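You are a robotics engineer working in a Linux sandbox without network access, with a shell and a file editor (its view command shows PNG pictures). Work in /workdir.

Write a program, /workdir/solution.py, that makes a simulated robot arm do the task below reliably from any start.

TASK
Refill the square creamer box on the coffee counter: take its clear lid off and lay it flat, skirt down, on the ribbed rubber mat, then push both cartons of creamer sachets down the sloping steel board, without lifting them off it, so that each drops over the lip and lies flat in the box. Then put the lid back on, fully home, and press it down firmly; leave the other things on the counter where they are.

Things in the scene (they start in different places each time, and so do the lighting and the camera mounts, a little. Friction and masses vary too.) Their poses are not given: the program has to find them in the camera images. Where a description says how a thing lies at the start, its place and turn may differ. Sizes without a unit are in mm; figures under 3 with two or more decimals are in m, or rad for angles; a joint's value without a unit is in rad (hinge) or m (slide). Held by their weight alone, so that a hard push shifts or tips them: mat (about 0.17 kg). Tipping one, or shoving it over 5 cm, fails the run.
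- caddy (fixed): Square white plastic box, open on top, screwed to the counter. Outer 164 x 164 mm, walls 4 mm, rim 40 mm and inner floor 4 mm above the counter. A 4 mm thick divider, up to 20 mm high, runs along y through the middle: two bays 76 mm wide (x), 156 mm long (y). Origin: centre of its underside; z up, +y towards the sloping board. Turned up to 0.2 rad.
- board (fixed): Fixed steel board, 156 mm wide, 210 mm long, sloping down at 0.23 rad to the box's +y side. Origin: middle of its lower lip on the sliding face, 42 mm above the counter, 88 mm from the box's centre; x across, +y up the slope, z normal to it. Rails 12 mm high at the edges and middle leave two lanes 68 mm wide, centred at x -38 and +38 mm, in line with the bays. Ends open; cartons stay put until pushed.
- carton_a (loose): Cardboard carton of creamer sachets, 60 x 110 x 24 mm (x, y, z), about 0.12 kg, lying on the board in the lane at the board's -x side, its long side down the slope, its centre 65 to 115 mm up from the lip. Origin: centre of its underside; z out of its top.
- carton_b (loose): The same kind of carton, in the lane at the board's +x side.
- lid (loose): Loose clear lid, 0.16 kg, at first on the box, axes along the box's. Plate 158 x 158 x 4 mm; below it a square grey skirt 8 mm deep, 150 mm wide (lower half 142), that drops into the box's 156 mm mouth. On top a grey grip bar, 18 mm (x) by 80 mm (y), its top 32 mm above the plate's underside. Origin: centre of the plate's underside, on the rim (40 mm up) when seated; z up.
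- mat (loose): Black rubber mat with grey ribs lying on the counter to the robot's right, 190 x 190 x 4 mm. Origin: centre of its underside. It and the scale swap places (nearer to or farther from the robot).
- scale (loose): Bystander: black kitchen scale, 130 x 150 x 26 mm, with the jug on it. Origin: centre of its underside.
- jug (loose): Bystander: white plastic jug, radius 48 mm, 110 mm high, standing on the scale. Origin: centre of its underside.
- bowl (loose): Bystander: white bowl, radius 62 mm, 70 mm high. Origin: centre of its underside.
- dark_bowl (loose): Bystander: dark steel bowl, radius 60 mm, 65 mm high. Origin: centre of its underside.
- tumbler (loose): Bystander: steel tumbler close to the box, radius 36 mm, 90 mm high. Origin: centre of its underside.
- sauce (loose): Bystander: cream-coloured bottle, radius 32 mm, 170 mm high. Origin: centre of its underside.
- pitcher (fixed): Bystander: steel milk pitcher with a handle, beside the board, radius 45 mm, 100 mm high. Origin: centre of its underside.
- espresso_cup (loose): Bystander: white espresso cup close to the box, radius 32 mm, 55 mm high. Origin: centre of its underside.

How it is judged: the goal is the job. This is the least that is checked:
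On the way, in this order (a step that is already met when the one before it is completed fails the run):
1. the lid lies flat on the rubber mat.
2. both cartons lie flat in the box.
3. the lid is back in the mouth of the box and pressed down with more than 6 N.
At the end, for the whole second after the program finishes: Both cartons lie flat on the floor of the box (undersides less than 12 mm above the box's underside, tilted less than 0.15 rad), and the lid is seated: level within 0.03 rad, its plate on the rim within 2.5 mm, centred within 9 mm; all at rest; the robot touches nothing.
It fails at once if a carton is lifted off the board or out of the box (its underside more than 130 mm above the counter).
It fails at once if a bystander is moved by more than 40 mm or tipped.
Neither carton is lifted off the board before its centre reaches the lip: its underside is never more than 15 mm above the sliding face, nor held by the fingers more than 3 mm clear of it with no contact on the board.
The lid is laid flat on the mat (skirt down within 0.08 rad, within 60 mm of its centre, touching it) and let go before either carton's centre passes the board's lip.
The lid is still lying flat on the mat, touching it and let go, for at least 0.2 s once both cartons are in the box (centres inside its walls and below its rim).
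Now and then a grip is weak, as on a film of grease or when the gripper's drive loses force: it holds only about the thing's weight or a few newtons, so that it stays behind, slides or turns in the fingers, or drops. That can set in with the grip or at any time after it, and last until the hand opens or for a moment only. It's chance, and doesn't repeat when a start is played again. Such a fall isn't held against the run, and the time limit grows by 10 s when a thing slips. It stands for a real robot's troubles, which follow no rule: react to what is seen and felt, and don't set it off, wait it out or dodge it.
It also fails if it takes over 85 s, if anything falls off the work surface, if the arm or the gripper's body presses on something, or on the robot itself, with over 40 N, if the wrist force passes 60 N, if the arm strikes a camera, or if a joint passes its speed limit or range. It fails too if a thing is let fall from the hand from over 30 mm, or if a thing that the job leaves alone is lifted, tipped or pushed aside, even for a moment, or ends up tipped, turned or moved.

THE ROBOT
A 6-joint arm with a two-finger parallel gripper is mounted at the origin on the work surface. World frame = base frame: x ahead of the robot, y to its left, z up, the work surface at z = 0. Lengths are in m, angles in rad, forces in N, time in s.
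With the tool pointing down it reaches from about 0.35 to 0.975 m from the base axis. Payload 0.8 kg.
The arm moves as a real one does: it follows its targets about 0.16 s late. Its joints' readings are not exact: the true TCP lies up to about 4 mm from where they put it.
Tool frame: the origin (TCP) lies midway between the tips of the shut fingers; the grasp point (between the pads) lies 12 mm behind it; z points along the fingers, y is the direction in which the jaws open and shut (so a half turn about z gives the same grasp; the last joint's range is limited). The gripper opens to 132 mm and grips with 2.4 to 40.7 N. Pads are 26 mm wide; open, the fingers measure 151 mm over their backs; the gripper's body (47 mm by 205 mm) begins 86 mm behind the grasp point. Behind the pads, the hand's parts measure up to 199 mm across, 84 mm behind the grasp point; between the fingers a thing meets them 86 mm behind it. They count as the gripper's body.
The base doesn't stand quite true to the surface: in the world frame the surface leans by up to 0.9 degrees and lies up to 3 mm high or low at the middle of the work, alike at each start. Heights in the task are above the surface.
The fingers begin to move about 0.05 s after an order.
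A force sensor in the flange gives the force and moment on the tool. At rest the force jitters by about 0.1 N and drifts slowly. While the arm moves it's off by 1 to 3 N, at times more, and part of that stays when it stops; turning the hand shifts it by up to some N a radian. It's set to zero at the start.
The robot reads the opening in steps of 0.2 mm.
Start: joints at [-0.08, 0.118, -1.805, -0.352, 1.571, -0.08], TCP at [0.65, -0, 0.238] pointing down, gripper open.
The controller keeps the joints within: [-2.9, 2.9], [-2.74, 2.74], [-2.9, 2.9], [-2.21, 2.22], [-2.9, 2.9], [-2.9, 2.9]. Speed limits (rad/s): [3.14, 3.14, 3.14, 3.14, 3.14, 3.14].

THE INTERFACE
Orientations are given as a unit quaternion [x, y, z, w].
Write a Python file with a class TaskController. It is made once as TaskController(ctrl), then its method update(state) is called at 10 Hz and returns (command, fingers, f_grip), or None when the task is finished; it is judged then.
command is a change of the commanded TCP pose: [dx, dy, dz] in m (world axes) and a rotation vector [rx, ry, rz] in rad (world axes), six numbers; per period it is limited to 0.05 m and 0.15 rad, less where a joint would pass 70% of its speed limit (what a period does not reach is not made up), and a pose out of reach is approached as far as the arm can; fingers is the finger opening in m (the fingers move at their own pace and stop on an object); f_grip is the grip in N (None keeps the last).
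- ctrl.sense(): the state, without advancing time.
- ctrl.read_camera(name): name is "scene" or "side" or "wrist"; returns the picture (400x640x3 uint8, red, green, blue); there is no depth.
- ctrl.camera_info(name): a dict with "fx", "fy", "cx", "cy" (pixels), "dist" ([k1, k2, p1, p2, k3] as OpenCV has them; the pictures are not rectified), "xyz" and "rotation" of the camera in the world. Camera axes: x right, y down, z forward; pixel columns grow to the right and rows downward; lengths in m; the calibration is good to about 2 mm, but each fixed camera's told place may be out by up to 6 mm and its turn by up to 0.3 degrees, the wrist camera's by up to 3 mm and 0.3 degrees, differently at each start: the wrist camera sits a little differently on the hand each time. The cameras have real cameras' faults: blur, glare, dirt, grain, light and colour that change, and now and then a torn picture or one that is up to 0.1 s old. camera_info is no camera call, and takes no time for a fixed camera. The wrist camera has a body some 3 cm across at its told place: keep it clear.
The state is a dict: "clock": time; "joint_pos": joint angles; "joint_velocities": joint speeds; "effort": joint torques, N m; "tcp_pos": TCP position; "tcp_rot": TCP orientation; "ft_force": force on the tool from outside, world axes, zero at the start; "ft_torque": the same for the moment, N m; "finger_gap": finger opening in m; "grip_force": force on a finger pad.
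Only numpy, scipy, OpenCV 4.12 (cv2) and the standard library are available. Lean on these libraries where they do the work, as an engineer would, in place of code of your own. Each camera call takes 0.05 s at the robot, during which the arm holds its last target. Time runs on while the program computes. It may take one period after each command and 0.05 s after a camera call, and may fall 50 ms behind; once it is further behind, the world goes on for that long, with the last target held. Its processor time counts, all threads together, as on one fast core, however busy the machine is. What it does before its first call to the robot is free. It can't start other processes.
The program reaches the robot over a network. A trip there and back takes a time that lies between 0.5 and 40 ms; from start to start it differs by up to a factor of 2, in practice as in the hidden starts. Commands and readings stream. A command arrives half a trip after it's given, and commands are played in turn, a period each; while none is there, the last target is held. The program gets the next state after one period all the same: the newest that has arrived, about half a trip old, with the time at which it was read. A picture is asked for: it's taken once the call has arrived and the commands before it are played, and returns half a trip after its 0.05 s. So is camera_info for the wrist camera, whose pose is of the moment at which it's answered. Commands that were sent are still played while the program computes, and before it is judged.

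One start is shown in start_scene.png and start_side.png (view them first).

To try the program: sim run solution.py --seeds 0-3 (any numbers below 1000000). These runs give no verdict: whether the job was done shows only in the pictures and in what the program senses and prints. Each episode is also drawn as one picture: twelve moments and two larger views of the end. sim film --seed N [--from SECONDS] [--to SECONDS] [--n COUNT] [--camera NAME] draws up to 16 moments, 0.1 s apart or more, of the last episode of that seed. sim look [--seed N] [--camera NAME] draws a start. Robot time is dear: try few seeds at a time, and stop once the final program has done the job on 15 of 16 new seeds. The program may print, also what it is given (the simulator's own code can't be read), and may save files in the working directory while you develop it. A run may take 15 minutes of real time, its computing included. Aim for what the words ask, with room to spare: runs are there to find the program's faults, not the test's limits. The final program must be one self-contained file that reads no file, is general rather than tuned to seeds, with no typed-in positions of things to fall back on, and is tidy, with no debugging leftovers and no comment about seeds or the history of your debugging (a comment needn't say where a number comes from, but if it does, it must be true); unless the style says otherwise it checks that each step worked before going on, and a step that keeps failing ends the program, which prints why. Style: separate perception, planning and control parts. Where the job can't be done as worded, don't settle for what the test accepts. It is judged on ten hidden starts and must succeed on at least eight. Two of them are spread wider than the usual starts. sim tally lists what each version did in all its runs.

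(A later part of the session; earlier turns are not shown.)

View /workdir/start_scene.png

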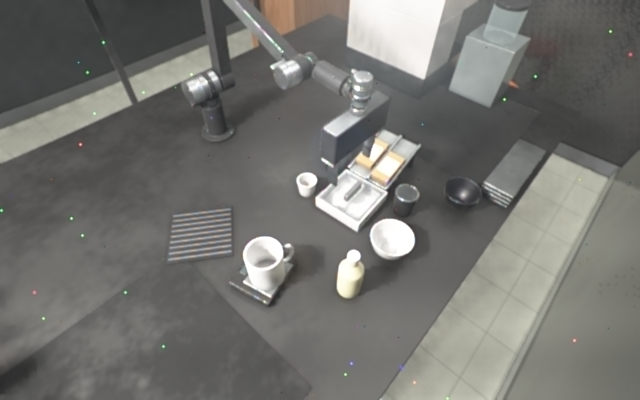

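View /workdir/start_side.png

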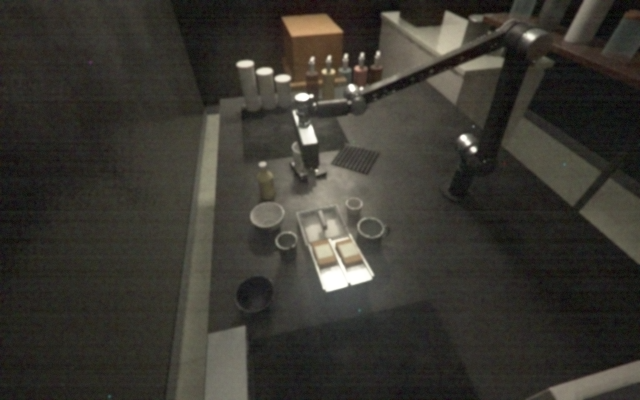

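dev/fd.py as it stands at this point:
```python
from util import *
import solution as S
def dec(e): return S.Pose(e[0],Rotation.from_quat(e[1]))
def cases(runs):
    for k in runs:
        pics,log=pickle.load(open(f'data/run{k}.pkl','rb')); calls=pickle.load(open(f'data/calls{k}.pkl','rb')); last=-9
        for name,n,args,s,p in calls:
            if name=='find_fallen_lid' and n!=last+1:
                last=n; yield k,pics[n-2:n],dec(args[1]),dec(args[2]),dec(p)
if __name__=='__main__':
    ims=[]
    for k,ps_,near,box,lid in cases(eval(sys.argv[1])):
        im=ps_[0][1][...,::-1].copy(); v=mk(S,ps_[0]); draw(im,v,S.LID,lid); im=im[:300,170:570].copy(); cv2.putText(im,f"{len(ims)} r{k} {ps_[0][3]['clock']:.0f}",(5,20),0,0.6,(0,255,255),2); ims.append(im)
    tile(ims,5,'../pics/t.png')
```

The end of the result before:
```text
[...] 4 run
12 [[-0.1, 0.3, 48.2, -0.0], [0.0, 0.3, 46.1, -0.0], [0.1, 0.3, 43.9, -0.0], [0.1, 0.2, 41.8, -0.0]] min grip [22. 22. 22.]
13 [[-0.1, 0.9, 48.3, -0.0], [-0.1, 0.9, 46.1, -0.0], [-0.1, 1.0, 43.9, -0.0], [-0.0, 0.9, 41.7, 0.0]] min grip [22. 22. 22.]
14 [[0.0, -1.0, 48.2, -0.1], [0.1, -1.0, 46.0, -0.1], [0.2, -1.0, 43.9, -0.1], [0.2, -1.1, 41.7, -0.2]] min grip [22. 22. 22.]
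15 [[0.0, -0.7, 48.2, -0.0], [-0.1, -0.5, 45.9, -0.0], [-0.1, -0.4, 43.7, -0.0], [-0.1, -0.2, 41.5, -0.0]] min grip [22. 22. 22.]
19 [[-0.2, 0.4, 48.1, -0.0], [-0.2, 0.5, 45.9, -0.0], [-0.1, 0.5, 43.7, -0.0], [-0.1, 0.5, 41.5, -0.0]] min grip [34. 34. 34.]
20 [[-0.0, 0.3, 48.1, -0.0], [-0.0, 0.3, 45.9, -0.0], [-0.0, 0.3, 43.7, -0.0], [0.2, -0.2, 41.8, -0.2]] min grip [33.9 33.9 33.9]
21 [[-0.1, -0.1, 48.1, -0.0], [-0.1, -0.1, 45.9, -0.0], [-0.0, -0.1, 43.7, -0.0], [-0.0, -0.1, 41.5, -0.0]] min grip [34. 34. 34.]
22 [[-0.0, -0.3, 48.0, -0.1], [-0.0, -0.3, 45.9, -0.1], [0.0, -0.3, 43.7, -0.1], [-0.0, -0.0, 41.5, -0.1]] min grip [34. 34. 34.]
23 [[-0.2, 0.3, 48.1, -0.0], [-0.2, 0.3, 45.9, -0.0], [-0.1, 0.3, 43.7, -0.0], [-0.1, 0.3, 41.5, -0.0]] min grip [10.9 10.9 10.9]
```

```bash
cd /workdir/dev; cat > clr.py <<'E'
from fd import *
import itertools
def boxpts(hx,hy,z0,z1):
    return np.array(list(itertools.product(np.linspace(-hx,hx,5),np.linspace(-hy,hy,21),(z0,(z0+z1)/2,z1))))
body=np.vstack([boxpts(.024,.103,-.16,-.096),boxpts(.015,.015,-.182,-.152)+(.082,0,0)])
lid=np.array(list(itertools.product(np.linspace(-.079,.079,17),np.linspace(-.079,.079,17),(.006,.018))))
def d(P,c,r,h): return np.hypot(np.maximum(np.linalg.norm(P[:,:2]-c,axis=1)-r,0),np.maximum(P[:,2]-h,0)).min()
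for k in eval(sys.argv[1]):
    pics,log=pickle.load(open(f'data/run{k}.pkl','rb')); calls=pickle.load(open(f'data/calls{k}.pkl','rb'))
    box=dec([c for c in calls if c[0]=='measure_box'][0][4]); mat=dec([c for c in calls if c[0]=='find_mat'][-1][4])
    i=[j for j,p in enumerate(pics) if p[0]=='scene'][0]
    jug,sauce,tum,cup=S.find_bystanders([mk(S,pics[j]) for j in (0,i+2,i,i+1)],(mat.pos+box.pos)/2,.42)
    m=np.full(6,9.)
    for st,o,t in log:
        h=S.Pose(st['tcp_pos'],Rotation.from_quat(st['tcp_rot'])); P=h.apply(body)
        m[:2]=np.minimum(m[:2],[min(d(P,sauce.centre,.032,.14),d(P,sauce.centre,.018,.17)),d(P,jug.centre,.048,.136)])
        if abs(st['finger_gap']-.018)<.0005 and st['grip_force']>2:
            P=h.apply(lid); m[2:]=np.minimum(m[2:],[d(P,b.centre,b.radius,b.height) for b in (sauce,jug,tum,cup)])
    print(k,'body:sauce,jug',(m[:2]*1000).round(),'lid:sauce,jug+handle,tumbler,cup',(m[2:]*1000).round(),'box',box.pos[:2].round(2),'mat',mat.pos[:2].round(2),'sauce',sauce.centre.round(2),'jug',jug.centre.round(2))
E
python3 clr.py '[5,6,7,8,9,11,12,13,14,15,16,17,19,20,21,22,23]'
```

```bash
cd /workdir; sed -n '/^class Arm/,$p' solution.py; awk 'length>120' solution.py
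```

```text
5 body:sauce,jug [158.  51.] lid:sauce,jug+handle,tumbler,cup [166.  21.  34.  12.] box [0.56 0.04] mat [ 0.36 -0.3 ] sauce [ 0.82 -0.14] jug [ 0.68 -0.26]
6 body:sauce,jug [ 66. 152.] lid:sauce,jug+handle,tumbler,cup [ 83. 117.  33.  26.] box [ 0.58 -0.07] mat [ 0.56 -0.3 ] sauce [ 0.78 -0.16] jug [ 0.29 -0.36]
7 body:sauce,jug [201. 103.] lid:sauce,jug+handle,tumbler,cup [257.  28.  24.  36.] box [0.45 0.02] mat [ 0.41 -0.38] sauce [ 0.81 -0.12] jug [ 0.62 -0.26]
8 body:sauce,jug [31. 71.] lid:sauce,jug+handle,tumbler,cup [52. 30. 30. 25.] box [0.51 0.08] mat [ 0.61 -0.19] sauce [ 0.76 -0.12] jug [ 0.41 -0.29]
9 body:sauce,jug [140.  23.] lid:sauce,jug+handle,tumbler,cup [132.   1.  20.  25.] box [ 0.51 -0.06] mat [ 0.39 -0.34] sauce [ 0.77 -0.18] jug [ 0.65 -0.27]
11 body:sauce,jug [37. 66.] lid:sauce,jug+handle,tumbler,cup [39. 50. 21. 16.] box [0.58 0.03] mat [ 0.53 -0.36] sauce [ 0.77 -0.15] jug [ 0.37 -0.18]
12 body:sauce,jug [134. 110.] lid:sauce,jug+handle,tumbler,cup [128.  84.  33.  29.] box [ 0.54 -0.11] mat [ 0.6  -0.38] sauce [ 0.8  -0.18] jug [ 0.33 -0.35]
13 body:sauce,jug [55. 64.] lid:sauce,jug+handle,tumbler,cup [46. 26. 33. 33.] box [ 0.6 -0.1] mat [ 0.55 -0.38] sauce [ 0.8  -0.17] jug [ 0.4  -0.23]
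14 body:sauce,jug [114.  81.] lid:sauce,jug+handle,tumbler,cup [104.  42.  23.  22.] box [0.56 0.07] mat [ 0.53 -0.29] sauce [ 0.76 -0.16] jug [ 0.33 -0.39]
15 body:sauce,jug [200.  63.] lid:sauce,jug+handle,tumbler,cup [243.  35.  26.  28.] box [0.45 0.14] mat [ 0.46 -0.35] sauce [ 0.81 -0.13] jug [ 0.67 -0.3 ]
16 body:sauce,jug [ 31. 104.] lid:sauce,jug+handle,tumbler,cup [34. 24. 36. 32.] box [ 0.65 -0.09] mat [ 0.35 -0.38] sauce [ 0.81 -0.13] jug [ 0.6  -0.31]
17 body:sauce,jug [179. 160.] lid:sauce,jug+handle,tumbler,cup [214.  94.  18.  28.] box [ 0.47 -0.03] mat [ 0.36 -0.29] sauce [ 0.79 -0.16] jug [ 0.68 -0.31]
19 body:sauce,jug [156. 118.] lid:sauce,jug+handle,tumbler,cup [130.  31.  32.  23.] box [0.53 0.07] mat [ 0.34 -0.36] sauce [ 0.76 -0.11] jug [ 0.63 -0.28]
20 body:sauce,jug [140. 102.] lid:sauce,jug+handle,tumbler,cup [174.  28.  37.  24.] box [ 0.53 -0.08] mat [ 0.36 -0.31] sauce [ 0.8 -0.2] jug [ 0.68 -0.26]
21 body:sauce,jug [161. 117.] lid:sauce,jug+handle,tumbler,cup [115.  21.  31.  33.] box [0.61 0.03] mat [ 0.35 -0.28] sauce [ 0.81 -0.18] jug [ 0.65 -0.29]
22 body:sauce,jug [67. 65.] lid:sauce,jug+handle,tumbler,cup [23. 17. 29. 28.] box [0.53 0.02] mat [ 0.57 -0.34] sauce [ 0.75 -0.15] jug [ 0.41 -0.25]
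23 body:sauce,jug [46. 63.] lid:sauce,jug+handle,tumbler,cup [28. 16. 33. 33.] box [0.53 0.09] mat [ 0.58 -0.25] sauce [ 0.74 -0.16] jug [ 0.4  -0.32]
```

```text
class Arm:
    """The arm, its fingers and its cameras. Every motion watches the wrist force and the grip."""

    def __init__(self, ctrl):
        self.ctrl = ctrl
        self.state = ctrl.sense()
        self.target = self.pose
        self.opening = OPEN
        self.holding = False
        self.force_zero = np.zeros(3)

    @property
    def pose(self):
        return Pose(np.array(self.state["tcp_pos"]), Rotation.from_quat(self.state["tcp_rot"]))

    @property
    def force(self):
        return np.array(self.state["ft_force"]) - self.force_zero

    @property
    def gap(self):
        return self.state["finger_gap"]

    @property
    def grip_is_weak(self):
        return self.state["grip_force"] < GRIP_FORCE / 2

    def step(self, target, force_limit=FORCE_LIMIT):
        command = np.r_[target.pos - self.target.pos, (target.rot * self.target.rot.inv()).as_rotvec()]
        self.target = target
        yield command, self.opening, GRIP_FORCE
        if self.holding and self.gap < BAR_HALF_X:
            self.holding = False
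            raise Setback("the lid slipped out of the fingers")
        if np.linalg.norm(self.force) > force_limit:
            raise Setback(f"the hand met something with {np.linalg.norm(self.force):.0f} N")

    def wait(self, seconds, force_limit=FORCE_LIMIT):
        for _ in range(round(seconds / PERIOD)):
            yield from self.step(self.target, force_limit)

    def follow(self, poses, speed=0.25, force_limit=FORCE_LIMIT):
        """One smooth motion through the poses, at about this mean speed.

        With the lid in the hand it starts and ends more softly, as the play in the joints jolts the grip.
        """
        poses = [self.target, *poses]
        legs = [max(np.linalg.norm(b.pos - a.pos), (b.rot * a.rot.inv()).magnitude() * speed / 0.9, 1e-6)
                for a, b in zip(poses, poses[1:])]
        marks = np.r_[0.0, np.cumsum(legs)]
        duration = max(marks[-1] / speed, np.sqrt((11.0 if self.holding else 5.0) * marks[-1]))
        t = np.linspace(0, 1, int(np.ceil(duration / PERIOD)) + 1)[1:]
        progress = t ** 3 * (10 - 15 * t + 6 * t ** 2) if self.holding else t ** 2 * (3 - 2 * t)
        for place in np.interp(progress * marks[-1], marks, np.arange(len(poses))):
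            leg = min(int(place), len(legs) - 1)
            yield from self.step(poses[leg].towards(poses[leg + 1], place - leg), force_limit)

    def move(self, goal, speed=0.25, force_limit=FORCE_LIMIT):
        yield from self.follow([goal], speed, force_limit)

    def rise(self, z):
        if self.target.pos[2] < z:
            yield from self.move(self.target.at_height(z))

    def settle(self):
        """Come to rest in free space, and take the force there as zero.

        Commands are relative, so a lasting error shows that the target is not where it is thought to be.
        """
        yield from self.wait(0.2)
        for _ in range(10):
            before = self.pose
            yield from self.wait(PERIOD)
            if np.linalg.norm(self.pose.pos - before.pos) < 0.0006:
                break
        error = self.pose.inv() * self.target
        if np.linalg.norm(error.pos) > 0.005 or error.rot.magnitude() > 0.015:
            yield from self.wait(0.3)
            self.target = self.pose
        self.force_zero = self.force_zero + self.force

    def back_off(self):
        """Take the load off the hand: back to where it really is, and a little higher."""
        offset = self.pose.pos - self.target.pos + 0.004 * UP
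        yield from self.step(self.target.shifted(np.clip(offset, -0.025, 0.025)), np.inf)
        yield from self.wait(0.4, np.inf)

    def touch(self, depth):
        """Feel straight down, at most this far. Returns the height of contact and the force when free."""
        goal = self.target
        yield from self.wait(0.3)
        free = []
        for _ in range(8):
            free.append(self.force[2])
            yield from self.wait(PERIOD)
            if np.linalg.norm((goal.pos - self.pose.pos)[:2]) < 0.0015:
                break
        while self.target.pos[2] > goal.pos[2] - depth:
            free.append(self.force[2])
            drift = np.clip(0.15 * (goal.pos - self.pose.pos), -0.0003, 0.0003)
            yield from self.step(self.target.shifted((drift[0], drift[1], -0.011 * PERIOD)), CONTACT_LIMIT)
            rest = np.median(free)
            if TOUCH_FORCE < self.force[2] - rest < 3 * TOUCH_FORCE:
                yield from self.wait(PERIOD, CONTACT_LIMIT)     # so that a spike is not taken for a contact
            if self.force[2] - rest > TOUCH_FORCE:
                return self.pose.pos[2], rest
        raise Setback("nothing was felt where a contact was expected")

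    def press(self, rest):
        """From a touch, press on until the force is firm, and hold it."""
        for _ in range(20):
            yield from self.wait(PERIOD, CONTACT_LIMIT)
            if self.force[2] - rest > PRESS_FORCE:
                yield from self.wait(0.6, CONTACT_LIMIT)
                if self.force[2] - rest > PRESS_FORCE - 1.0:
                    return
            yield from self.step(self.target.shifted(-0.0005 * UP), CONTACT_LIMIT)
        raise Setback("the lid gave way under the press")

    def grasp_bar(self):
        self.opening = 0.0
        yield from self.wait(0.3)
        for _ in range(12):
            before = self.gap
            yield from self.wait(PERIOD)
            if abs(self.gap - before) < 0.0005:
                break
        if abs(self.gap - 2 * BAR_HALF_X) > 0.005:
            raise Setback(f"the fingers closed to {self.gap * 1000:.0f} mm, not on the lid's bar")
        self.holding = True

    def release(self, opening):
        self.holding, self.opening = False, opening
        yield from self.wait(0.4, CONTACT_LIMIT)

    def picture(self, camera="wrist"):
        view = View(self.ctrl.read_camera(camera), self.ctrl.camera_info(camera))
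        if camera == "wrist":
            self.state = self.ctrl.sense()
            view.mask_hand(self.pose, self.gap)
        return view

    def look_from(self, pose):
        yield from self.move(pose)
        yield from self.settle()
        return self.picture()

    def look_in_stereo(self, frame, y, z):
        """Two pictures from places side by side above a frame."""
        views = []
        for x in (0.05, -0.05):
            views.append((yield from self.look_from(hand_over(frame, x, y, z))))
        return views


# ----------------------------------------------------------------------------------------------
# The job
# ----------------------------------------------------------------------------------------------
TRIES = 4
POOR_FIT, GOOD_FIT, CLEAR_FIT = 0.3, 0.4, 0.6   # share of an outline that the picture must bear out
GRASP_GAP, PRESS_GAP, PUSH_GAP = 0.07, 0.10, 0.02


class Job:
    """The steps in their order. Poses are kept as the wrist camera sees them."""

    def __init__(self, arm):
        self.arm = arm
        self.box = self.mat = self.lid = self.bystanders = None
        self.seated_touch = None    # height at which the fingertips meet the seated lid's plate
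        self.lid_in_hand = None
        self.lid_is_lost = False    # set from a grasp until the lid is seen or felt at rest again

    @property
    def touch_offset(self):
        """From a place as it is seen to where the hand meets it."""
        return (self.seated_touch - self.box.pos[2] - BOX_RIM - LID_PLATE) * UP

    def report(self, text):
        print(f"{self.arm.state['clock']:5.1f} s: {text}")

    def run(self):
        try:
            yield from self.survey()
            yield from self.retry("feeling the lid", self.feel_seated_lid)
            yield from self.retry("laying the lid on the mat", self.lid_to_mat)
            yield from self.retry("pushing the cartons in", self.push_cartons)
            yield from self.retry("putting the lid back", self.lid_to_box)
            self.report("done")
        except (Failure, Setback) as error:
            self.report(f"stopped: {error}")

    def retry(self, name, action):
        for attempt in range(TRIES):
            try:
                if attempt:
                    yield from self.arm.back_off()
                yield from action(attempt)
                self.report(f"{name}: worked")
                return
            except Setback as setback:
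                self.report(f"{name}: {setback}")
        yield from self.arm.back_off()
        raise Failure(f"{name} went wrong {TRIES} times")

    def look_until_found(self, name, poses, find):
        for pose in poses:
            view = yield from self.arm.look_from(pose)
            score, found = find(view)
            if score > GOOD_FIT:
                return found, view
        raise Failure(f"{name} was not found in the pictures")

    def survey(self):
        arm = self.arm

        def ground():
            return arm.pose.pos[:2] - (0.11, 0.0)

        self.mat, right = yield from self.look_until_found(
            "the mat", [survey_pose(-0.28, i) for i in range(3)], lambda view: find_mat(view, ground(), 0.27))
        if not right.shows(MAT_SURROUND.placed(self.mat).points):   # with ribs out of sight it may be found a rib off
            closer = self.mat.pos + (0.06, 0.0, 0.33)
            self.mat, _ = yield from self.look_until_found(
                "the mat", [HAND_DOWN.shifted(closer)], lambda view: find_mat(view, self.mat.pos, 0.08))
        fixed = [arm.picture("scene"), arm.picture("side")]
        rough, middle = yield from self.look_until_found(
            "the box", [survey_pose(0.0, i) for i in range(3)], lambda view: find_box(view, ground(), 0.24))
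        self.bystanders = find_bystanders([right, middle, *fixed], (self.mat.pos + rough.pos) / 2, 0.42)
        self.box, _ = yield from self.look_until_found(
            "the box's rim", [hand_over(rough, x, 0.04, TRAVEL_HEIGHT) for x in (0.0, 0.04, -0.04)],
            lambda view: measure_box([view], rough))
        self.lid = self.box * SEAT_IN_BOX

    def feel_plate(self, lid, room):
        """From room above a level lid, find its plate with the fingertips and rise to the height for the grasp."""
        arm = self.arm
        above = hand_over(lid, z=LID_PLATE + room)
        yield from arm.follow([above.shifted(0.04 * UP), above], 0.2)
        contact, _ = yield from arm.touch(2 * room + 0.006)
        yield from arm.step(above.at_height(contact + GRIP_HEIGHT - LID_PLATE), CONTACT_LIMIT)
        yield from arm.wait(0.3, CONTACT_LIMIT)
        return contact

    def feel_seated_lid(self, attempt):
        """Touch the plate while the lid is still home: this ties the hand's heights to the camera's."""
        self.arm.opening = PRESS_GAP
        self.seated_touch = yield from self.feel_plate(self.lid, 0.012 + 0.01 * attempt)

    def fetch_lid(self):
        """Grasp the lid and raise it a little. If it was lost, it is first looked for."""
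        arm = self.arm
        if self.lid_is_lost:
            yield from self.look_for_lid()
        self.lid_is_lost, self.lid_in_hand = True, hand_over(Pose.flat(0, 0, GRIP_HEIGHT)).inv()
        yield from self.reach_for_bar()
        grasp = arm.target
        yield from arm.grasp_bar()
        yield from arm.move(grasp.shifted(0.012 * UP), 0.04)
        if arm.grip_is_weak:
            yield from arm.move(grasp, 0.04)
            yield from arm.wait(0.2)
            yield from arm.release(GRASP_GAP)
            self.lid, self.lid_is_lost = (grasp * self.lid_in_hand).shifted(-self.touch_offset), False
            raise Setback("the grip is weak, so the lid was put back")

    def reach_for_bar(self):
        """Put the open fingers round the bar. A lid that fell on the box is felt for, as its height is unsure."""
        arm = self.arm
        arm.opening = GRASP_GAP
        grasp = plan_grasp(self.lid).shifted(self.touch_offset)
        if np.linalg.norm(grasp.pos - arm.pose.pos) > 0.03:
            yield from arm.rise(TRAVEL_HEIGHT)
            if lies_on_box(self.lid, self.box):
                yield from self.feel_plate(self.lid.shifted(self.touch_offset), 0.018)
                return
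            above = grasp * Pose.flat(0, 0, -0.035)
            yield from arm.move(above.at_height(TRAVEL_HEIGHT))
            yield from arm.move(above)
        yield from arm.move(grasp, 0.05)
        yield from arm.wait(0.2)

    def look_for_lid(self):
        """Search where the lid was last known, then before and behind that place."""
        arm = self.arm
        yield from arm.release(GRASP_GAP)
        yield from arm.rise(TRAVEL_HEIGHT)
        arm.opening = OPEN
        fits = []
        for y in (0.0, -0.09, 0.09):
            near = self.lid.levelled().at_height(0.0) * Pose.flat(0.0, y, 0.0)
            views = yield from arm.look_in_stereo(near, 0.01, 0.26)
            fits.append(find_fallen_lid(views, near, self.box))
            score, lid = best_fit(fits)
            # The bare box passes for a poorly seen lid, so a poor fit counts only close to the expected place.
            if score > CLEAR_FIT or (score > POOR_FIT and np.linalg.norm((lid.pos - self.lid.pos)[:2]) < 0.06):
                break
        if score < POOR_FIT:
            raise Failure("the lid was not found after it left the hand")
        if lies_on_box(lid, self.box):
            lid = lid.levelled().at_height(self.box.pos[2] + BOX_RIM)
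        self.lid, self.lid_is_lost = lid, False

    def carry_lid(self, goal):
        """Carry the lid to above goal, and see how it sits in the hand by then."""
        arm = self.arm
        if not arm.holding:
            yield from self.fetch_lid()
        to_hand = self.lid_in_hand.inv()
        route = [lid * to_hand for lid in plan_carry(arm.target * self.lid_in_hand, goal, self.bystanders)]
        try:
            yield from arm.rise(route[0].pos[2])
            yield from arm.follow(route, 0.14)
            yield from arm.settle()
        finally:
            self.lid = arm.pose * self.lid_in_hand
        for back in (0.0, 0.02):
            if back:
                yield from arm.move(arm.target.shifted(goal.rot.apply((0.0, -back, 0.0))))
                yield from arm.settle()
            view = arm.picture()
            score, lid_in_hand = measure_held_lid(view, arm.pose, self.lid_in_hand)
            if score > GOOD_FIT:
                self.lid_in_hand = lid_in_hand
                return
        self.report("the lid is not seen clearly in the hand; it is taken to sit as it was grasped")

    def lay_lid(self, goal, room):
        """Lower the lid to room above goal, feel it down and let go."""
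        arm = self.arm
        hand = goal * self.lid_in_hand.inv()
        self.lid = goal
        yield from arm.move(hand.at_height(arm.target.pos[2]))
        yield from arm.move(hand.shifted(room * UP), 0.12)
        # In a weak grip the bar slides, and nothing is felt until the fingertips reach the plate.
        contact, _ = yield from arm.touch(room + hand.pos[2] - goal.pos[2] + 0.006)
        yield from arm.step(arm.target.at_height(contact + 0.001), CONTACT_LIMIT)
        yield from arm.wait(0.2, CONTACT_LIMIT)
        yield from arm.release(GRASP_GAP)

    def lid_to_mat(self, attempt):
        arm = self.arm
        if self.lid_is_lost and not arm.holding:
            yield from self.look_for_lid()
            if lies_flat_on_mat(self.lid, self.mat):
                return
        spot = plan_spot_on_mat(self.mat, self.box, self.bystanders)
        yield from self.carry_lid(spot)
        yield from self.lay_lid(spot, 0.011)
        yield from arm.move(arm.target.shifted(0.04 * UP))
        arm.opening = OPEN
        view = yield from arm.look_from(hand_over(spot, y=0.03).at_height(TRAVEL_HEIGHT))
        score, lid = measure_lid_on_mat(view, spot)
        if score < GOOD_FIT or not lies_flat_on_mat(lid, self.mat):
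            raise Setback("the lid is not seen lying flat on the mat")
        self.lid, self.lid_is_lost = lid.levelled(), False

    def look_at_cartons(self, y, z):
        """Both cartons, by lane, in the box's frame, and the pictures that show them."""
        self.arm.opening = OPEN
        for back, higher in ((0.0, 0.0), (0.04, 0.08)):
            views = yield from self.arm.look_in_stereo(self.box, y + back, z + higher)
            fits = {lane: find_carton(views, self.box, lane) for lane in (-LANE_X, LANE_X)}
            if all(score > GOOD_FIT for score, _ in fits.values()):
                return {lane: pose for lane, (_, pose) in fits.items()}, views
        raise Failure("a carton was not found in the pictures")

    def push_cartons(self, attempt):
        arm = self.arm
        yield from arm.rise(TRAVEL_HEIGHT)
        cartons, _ = yield from self.look_at_cartons(0.08, 0.27)
        arm.opening = PUSH_GAP
        for lane, carton in cartons.items():
            if lies_flat_in_box(carton):
                continue
            above, behind, at_lip, end = plan_push(self.box.shifted(self.touch_offset), lane, carton, 0.008 * attempt)
            yield from arm.move(above)
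            yield from arm.move(behind, 0.07)
            yield from arm.follow([at_lip, end], 0.045)
            yield from arm.wait(0.3)
            yield from arm.move(end.at_height(0.13))
        cartons, views = yield from self.look_at_cartons(0.04, TRAVEL_HEIGHT)
        if not all(lies_flat_in_box(carton) for carton in cartons.values()):
            raise Setback("a carton does not lie flat in the box")
        score, box = measure_box(views, self.box)   # the bare rim, in stereo: the best aim for the lid
        if score > CLEAR_FIT:
            self.box = box

    def lid_to_box(self, attempt):
        arm = self.arm
        seat = self.box * SEAT_IN_BOX
        # The lid is looked at short of the box, where its front edge shows against the dark counter.
        yield from self.carry_lid(seat * Pose.flat(0, -0.05, 0))
        yield from self.lay_lid(seat, SKIRT_DEPTH + 0.007)
        arm.opening = PRESS_GAP
        yield from arm.move(hand_over(seat).at_height(self.seated_touch + 0.011), 0.05)
        contact, rest = yield from arm.touch(0.019)
        self.lid, self.lid_is_lost = seat.shifted((contact - self.seated_touch) * UP), False
        if contact > self.seated_touch + SKIRT_STEP:
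            raise Setback("the lid lies on the rim")
        yield from arm.press(rest)
        proud = arm.pose.pos[2] - self.seated_touch
        self.report(f"pressed with {arm.force[2] - rest:.0f} N, plate {proud * 1000:+.1f} mm from its first height")
        yield from arm.back_off()
        if abs(proud) > 0.0012:
            raise Setback("the lid is not fully home")
        yield from arm.rise(TRAVEL_HEIGHT)
        yield from arm.settle()


class TaskController:
    def __init__(self, ctrl):
        self.arm = Arm(ctrl)
        self.commands = Job(self.arm).run()

    def update(self, state):
        self.arm.state = state
        return next(self.commands, None)
```

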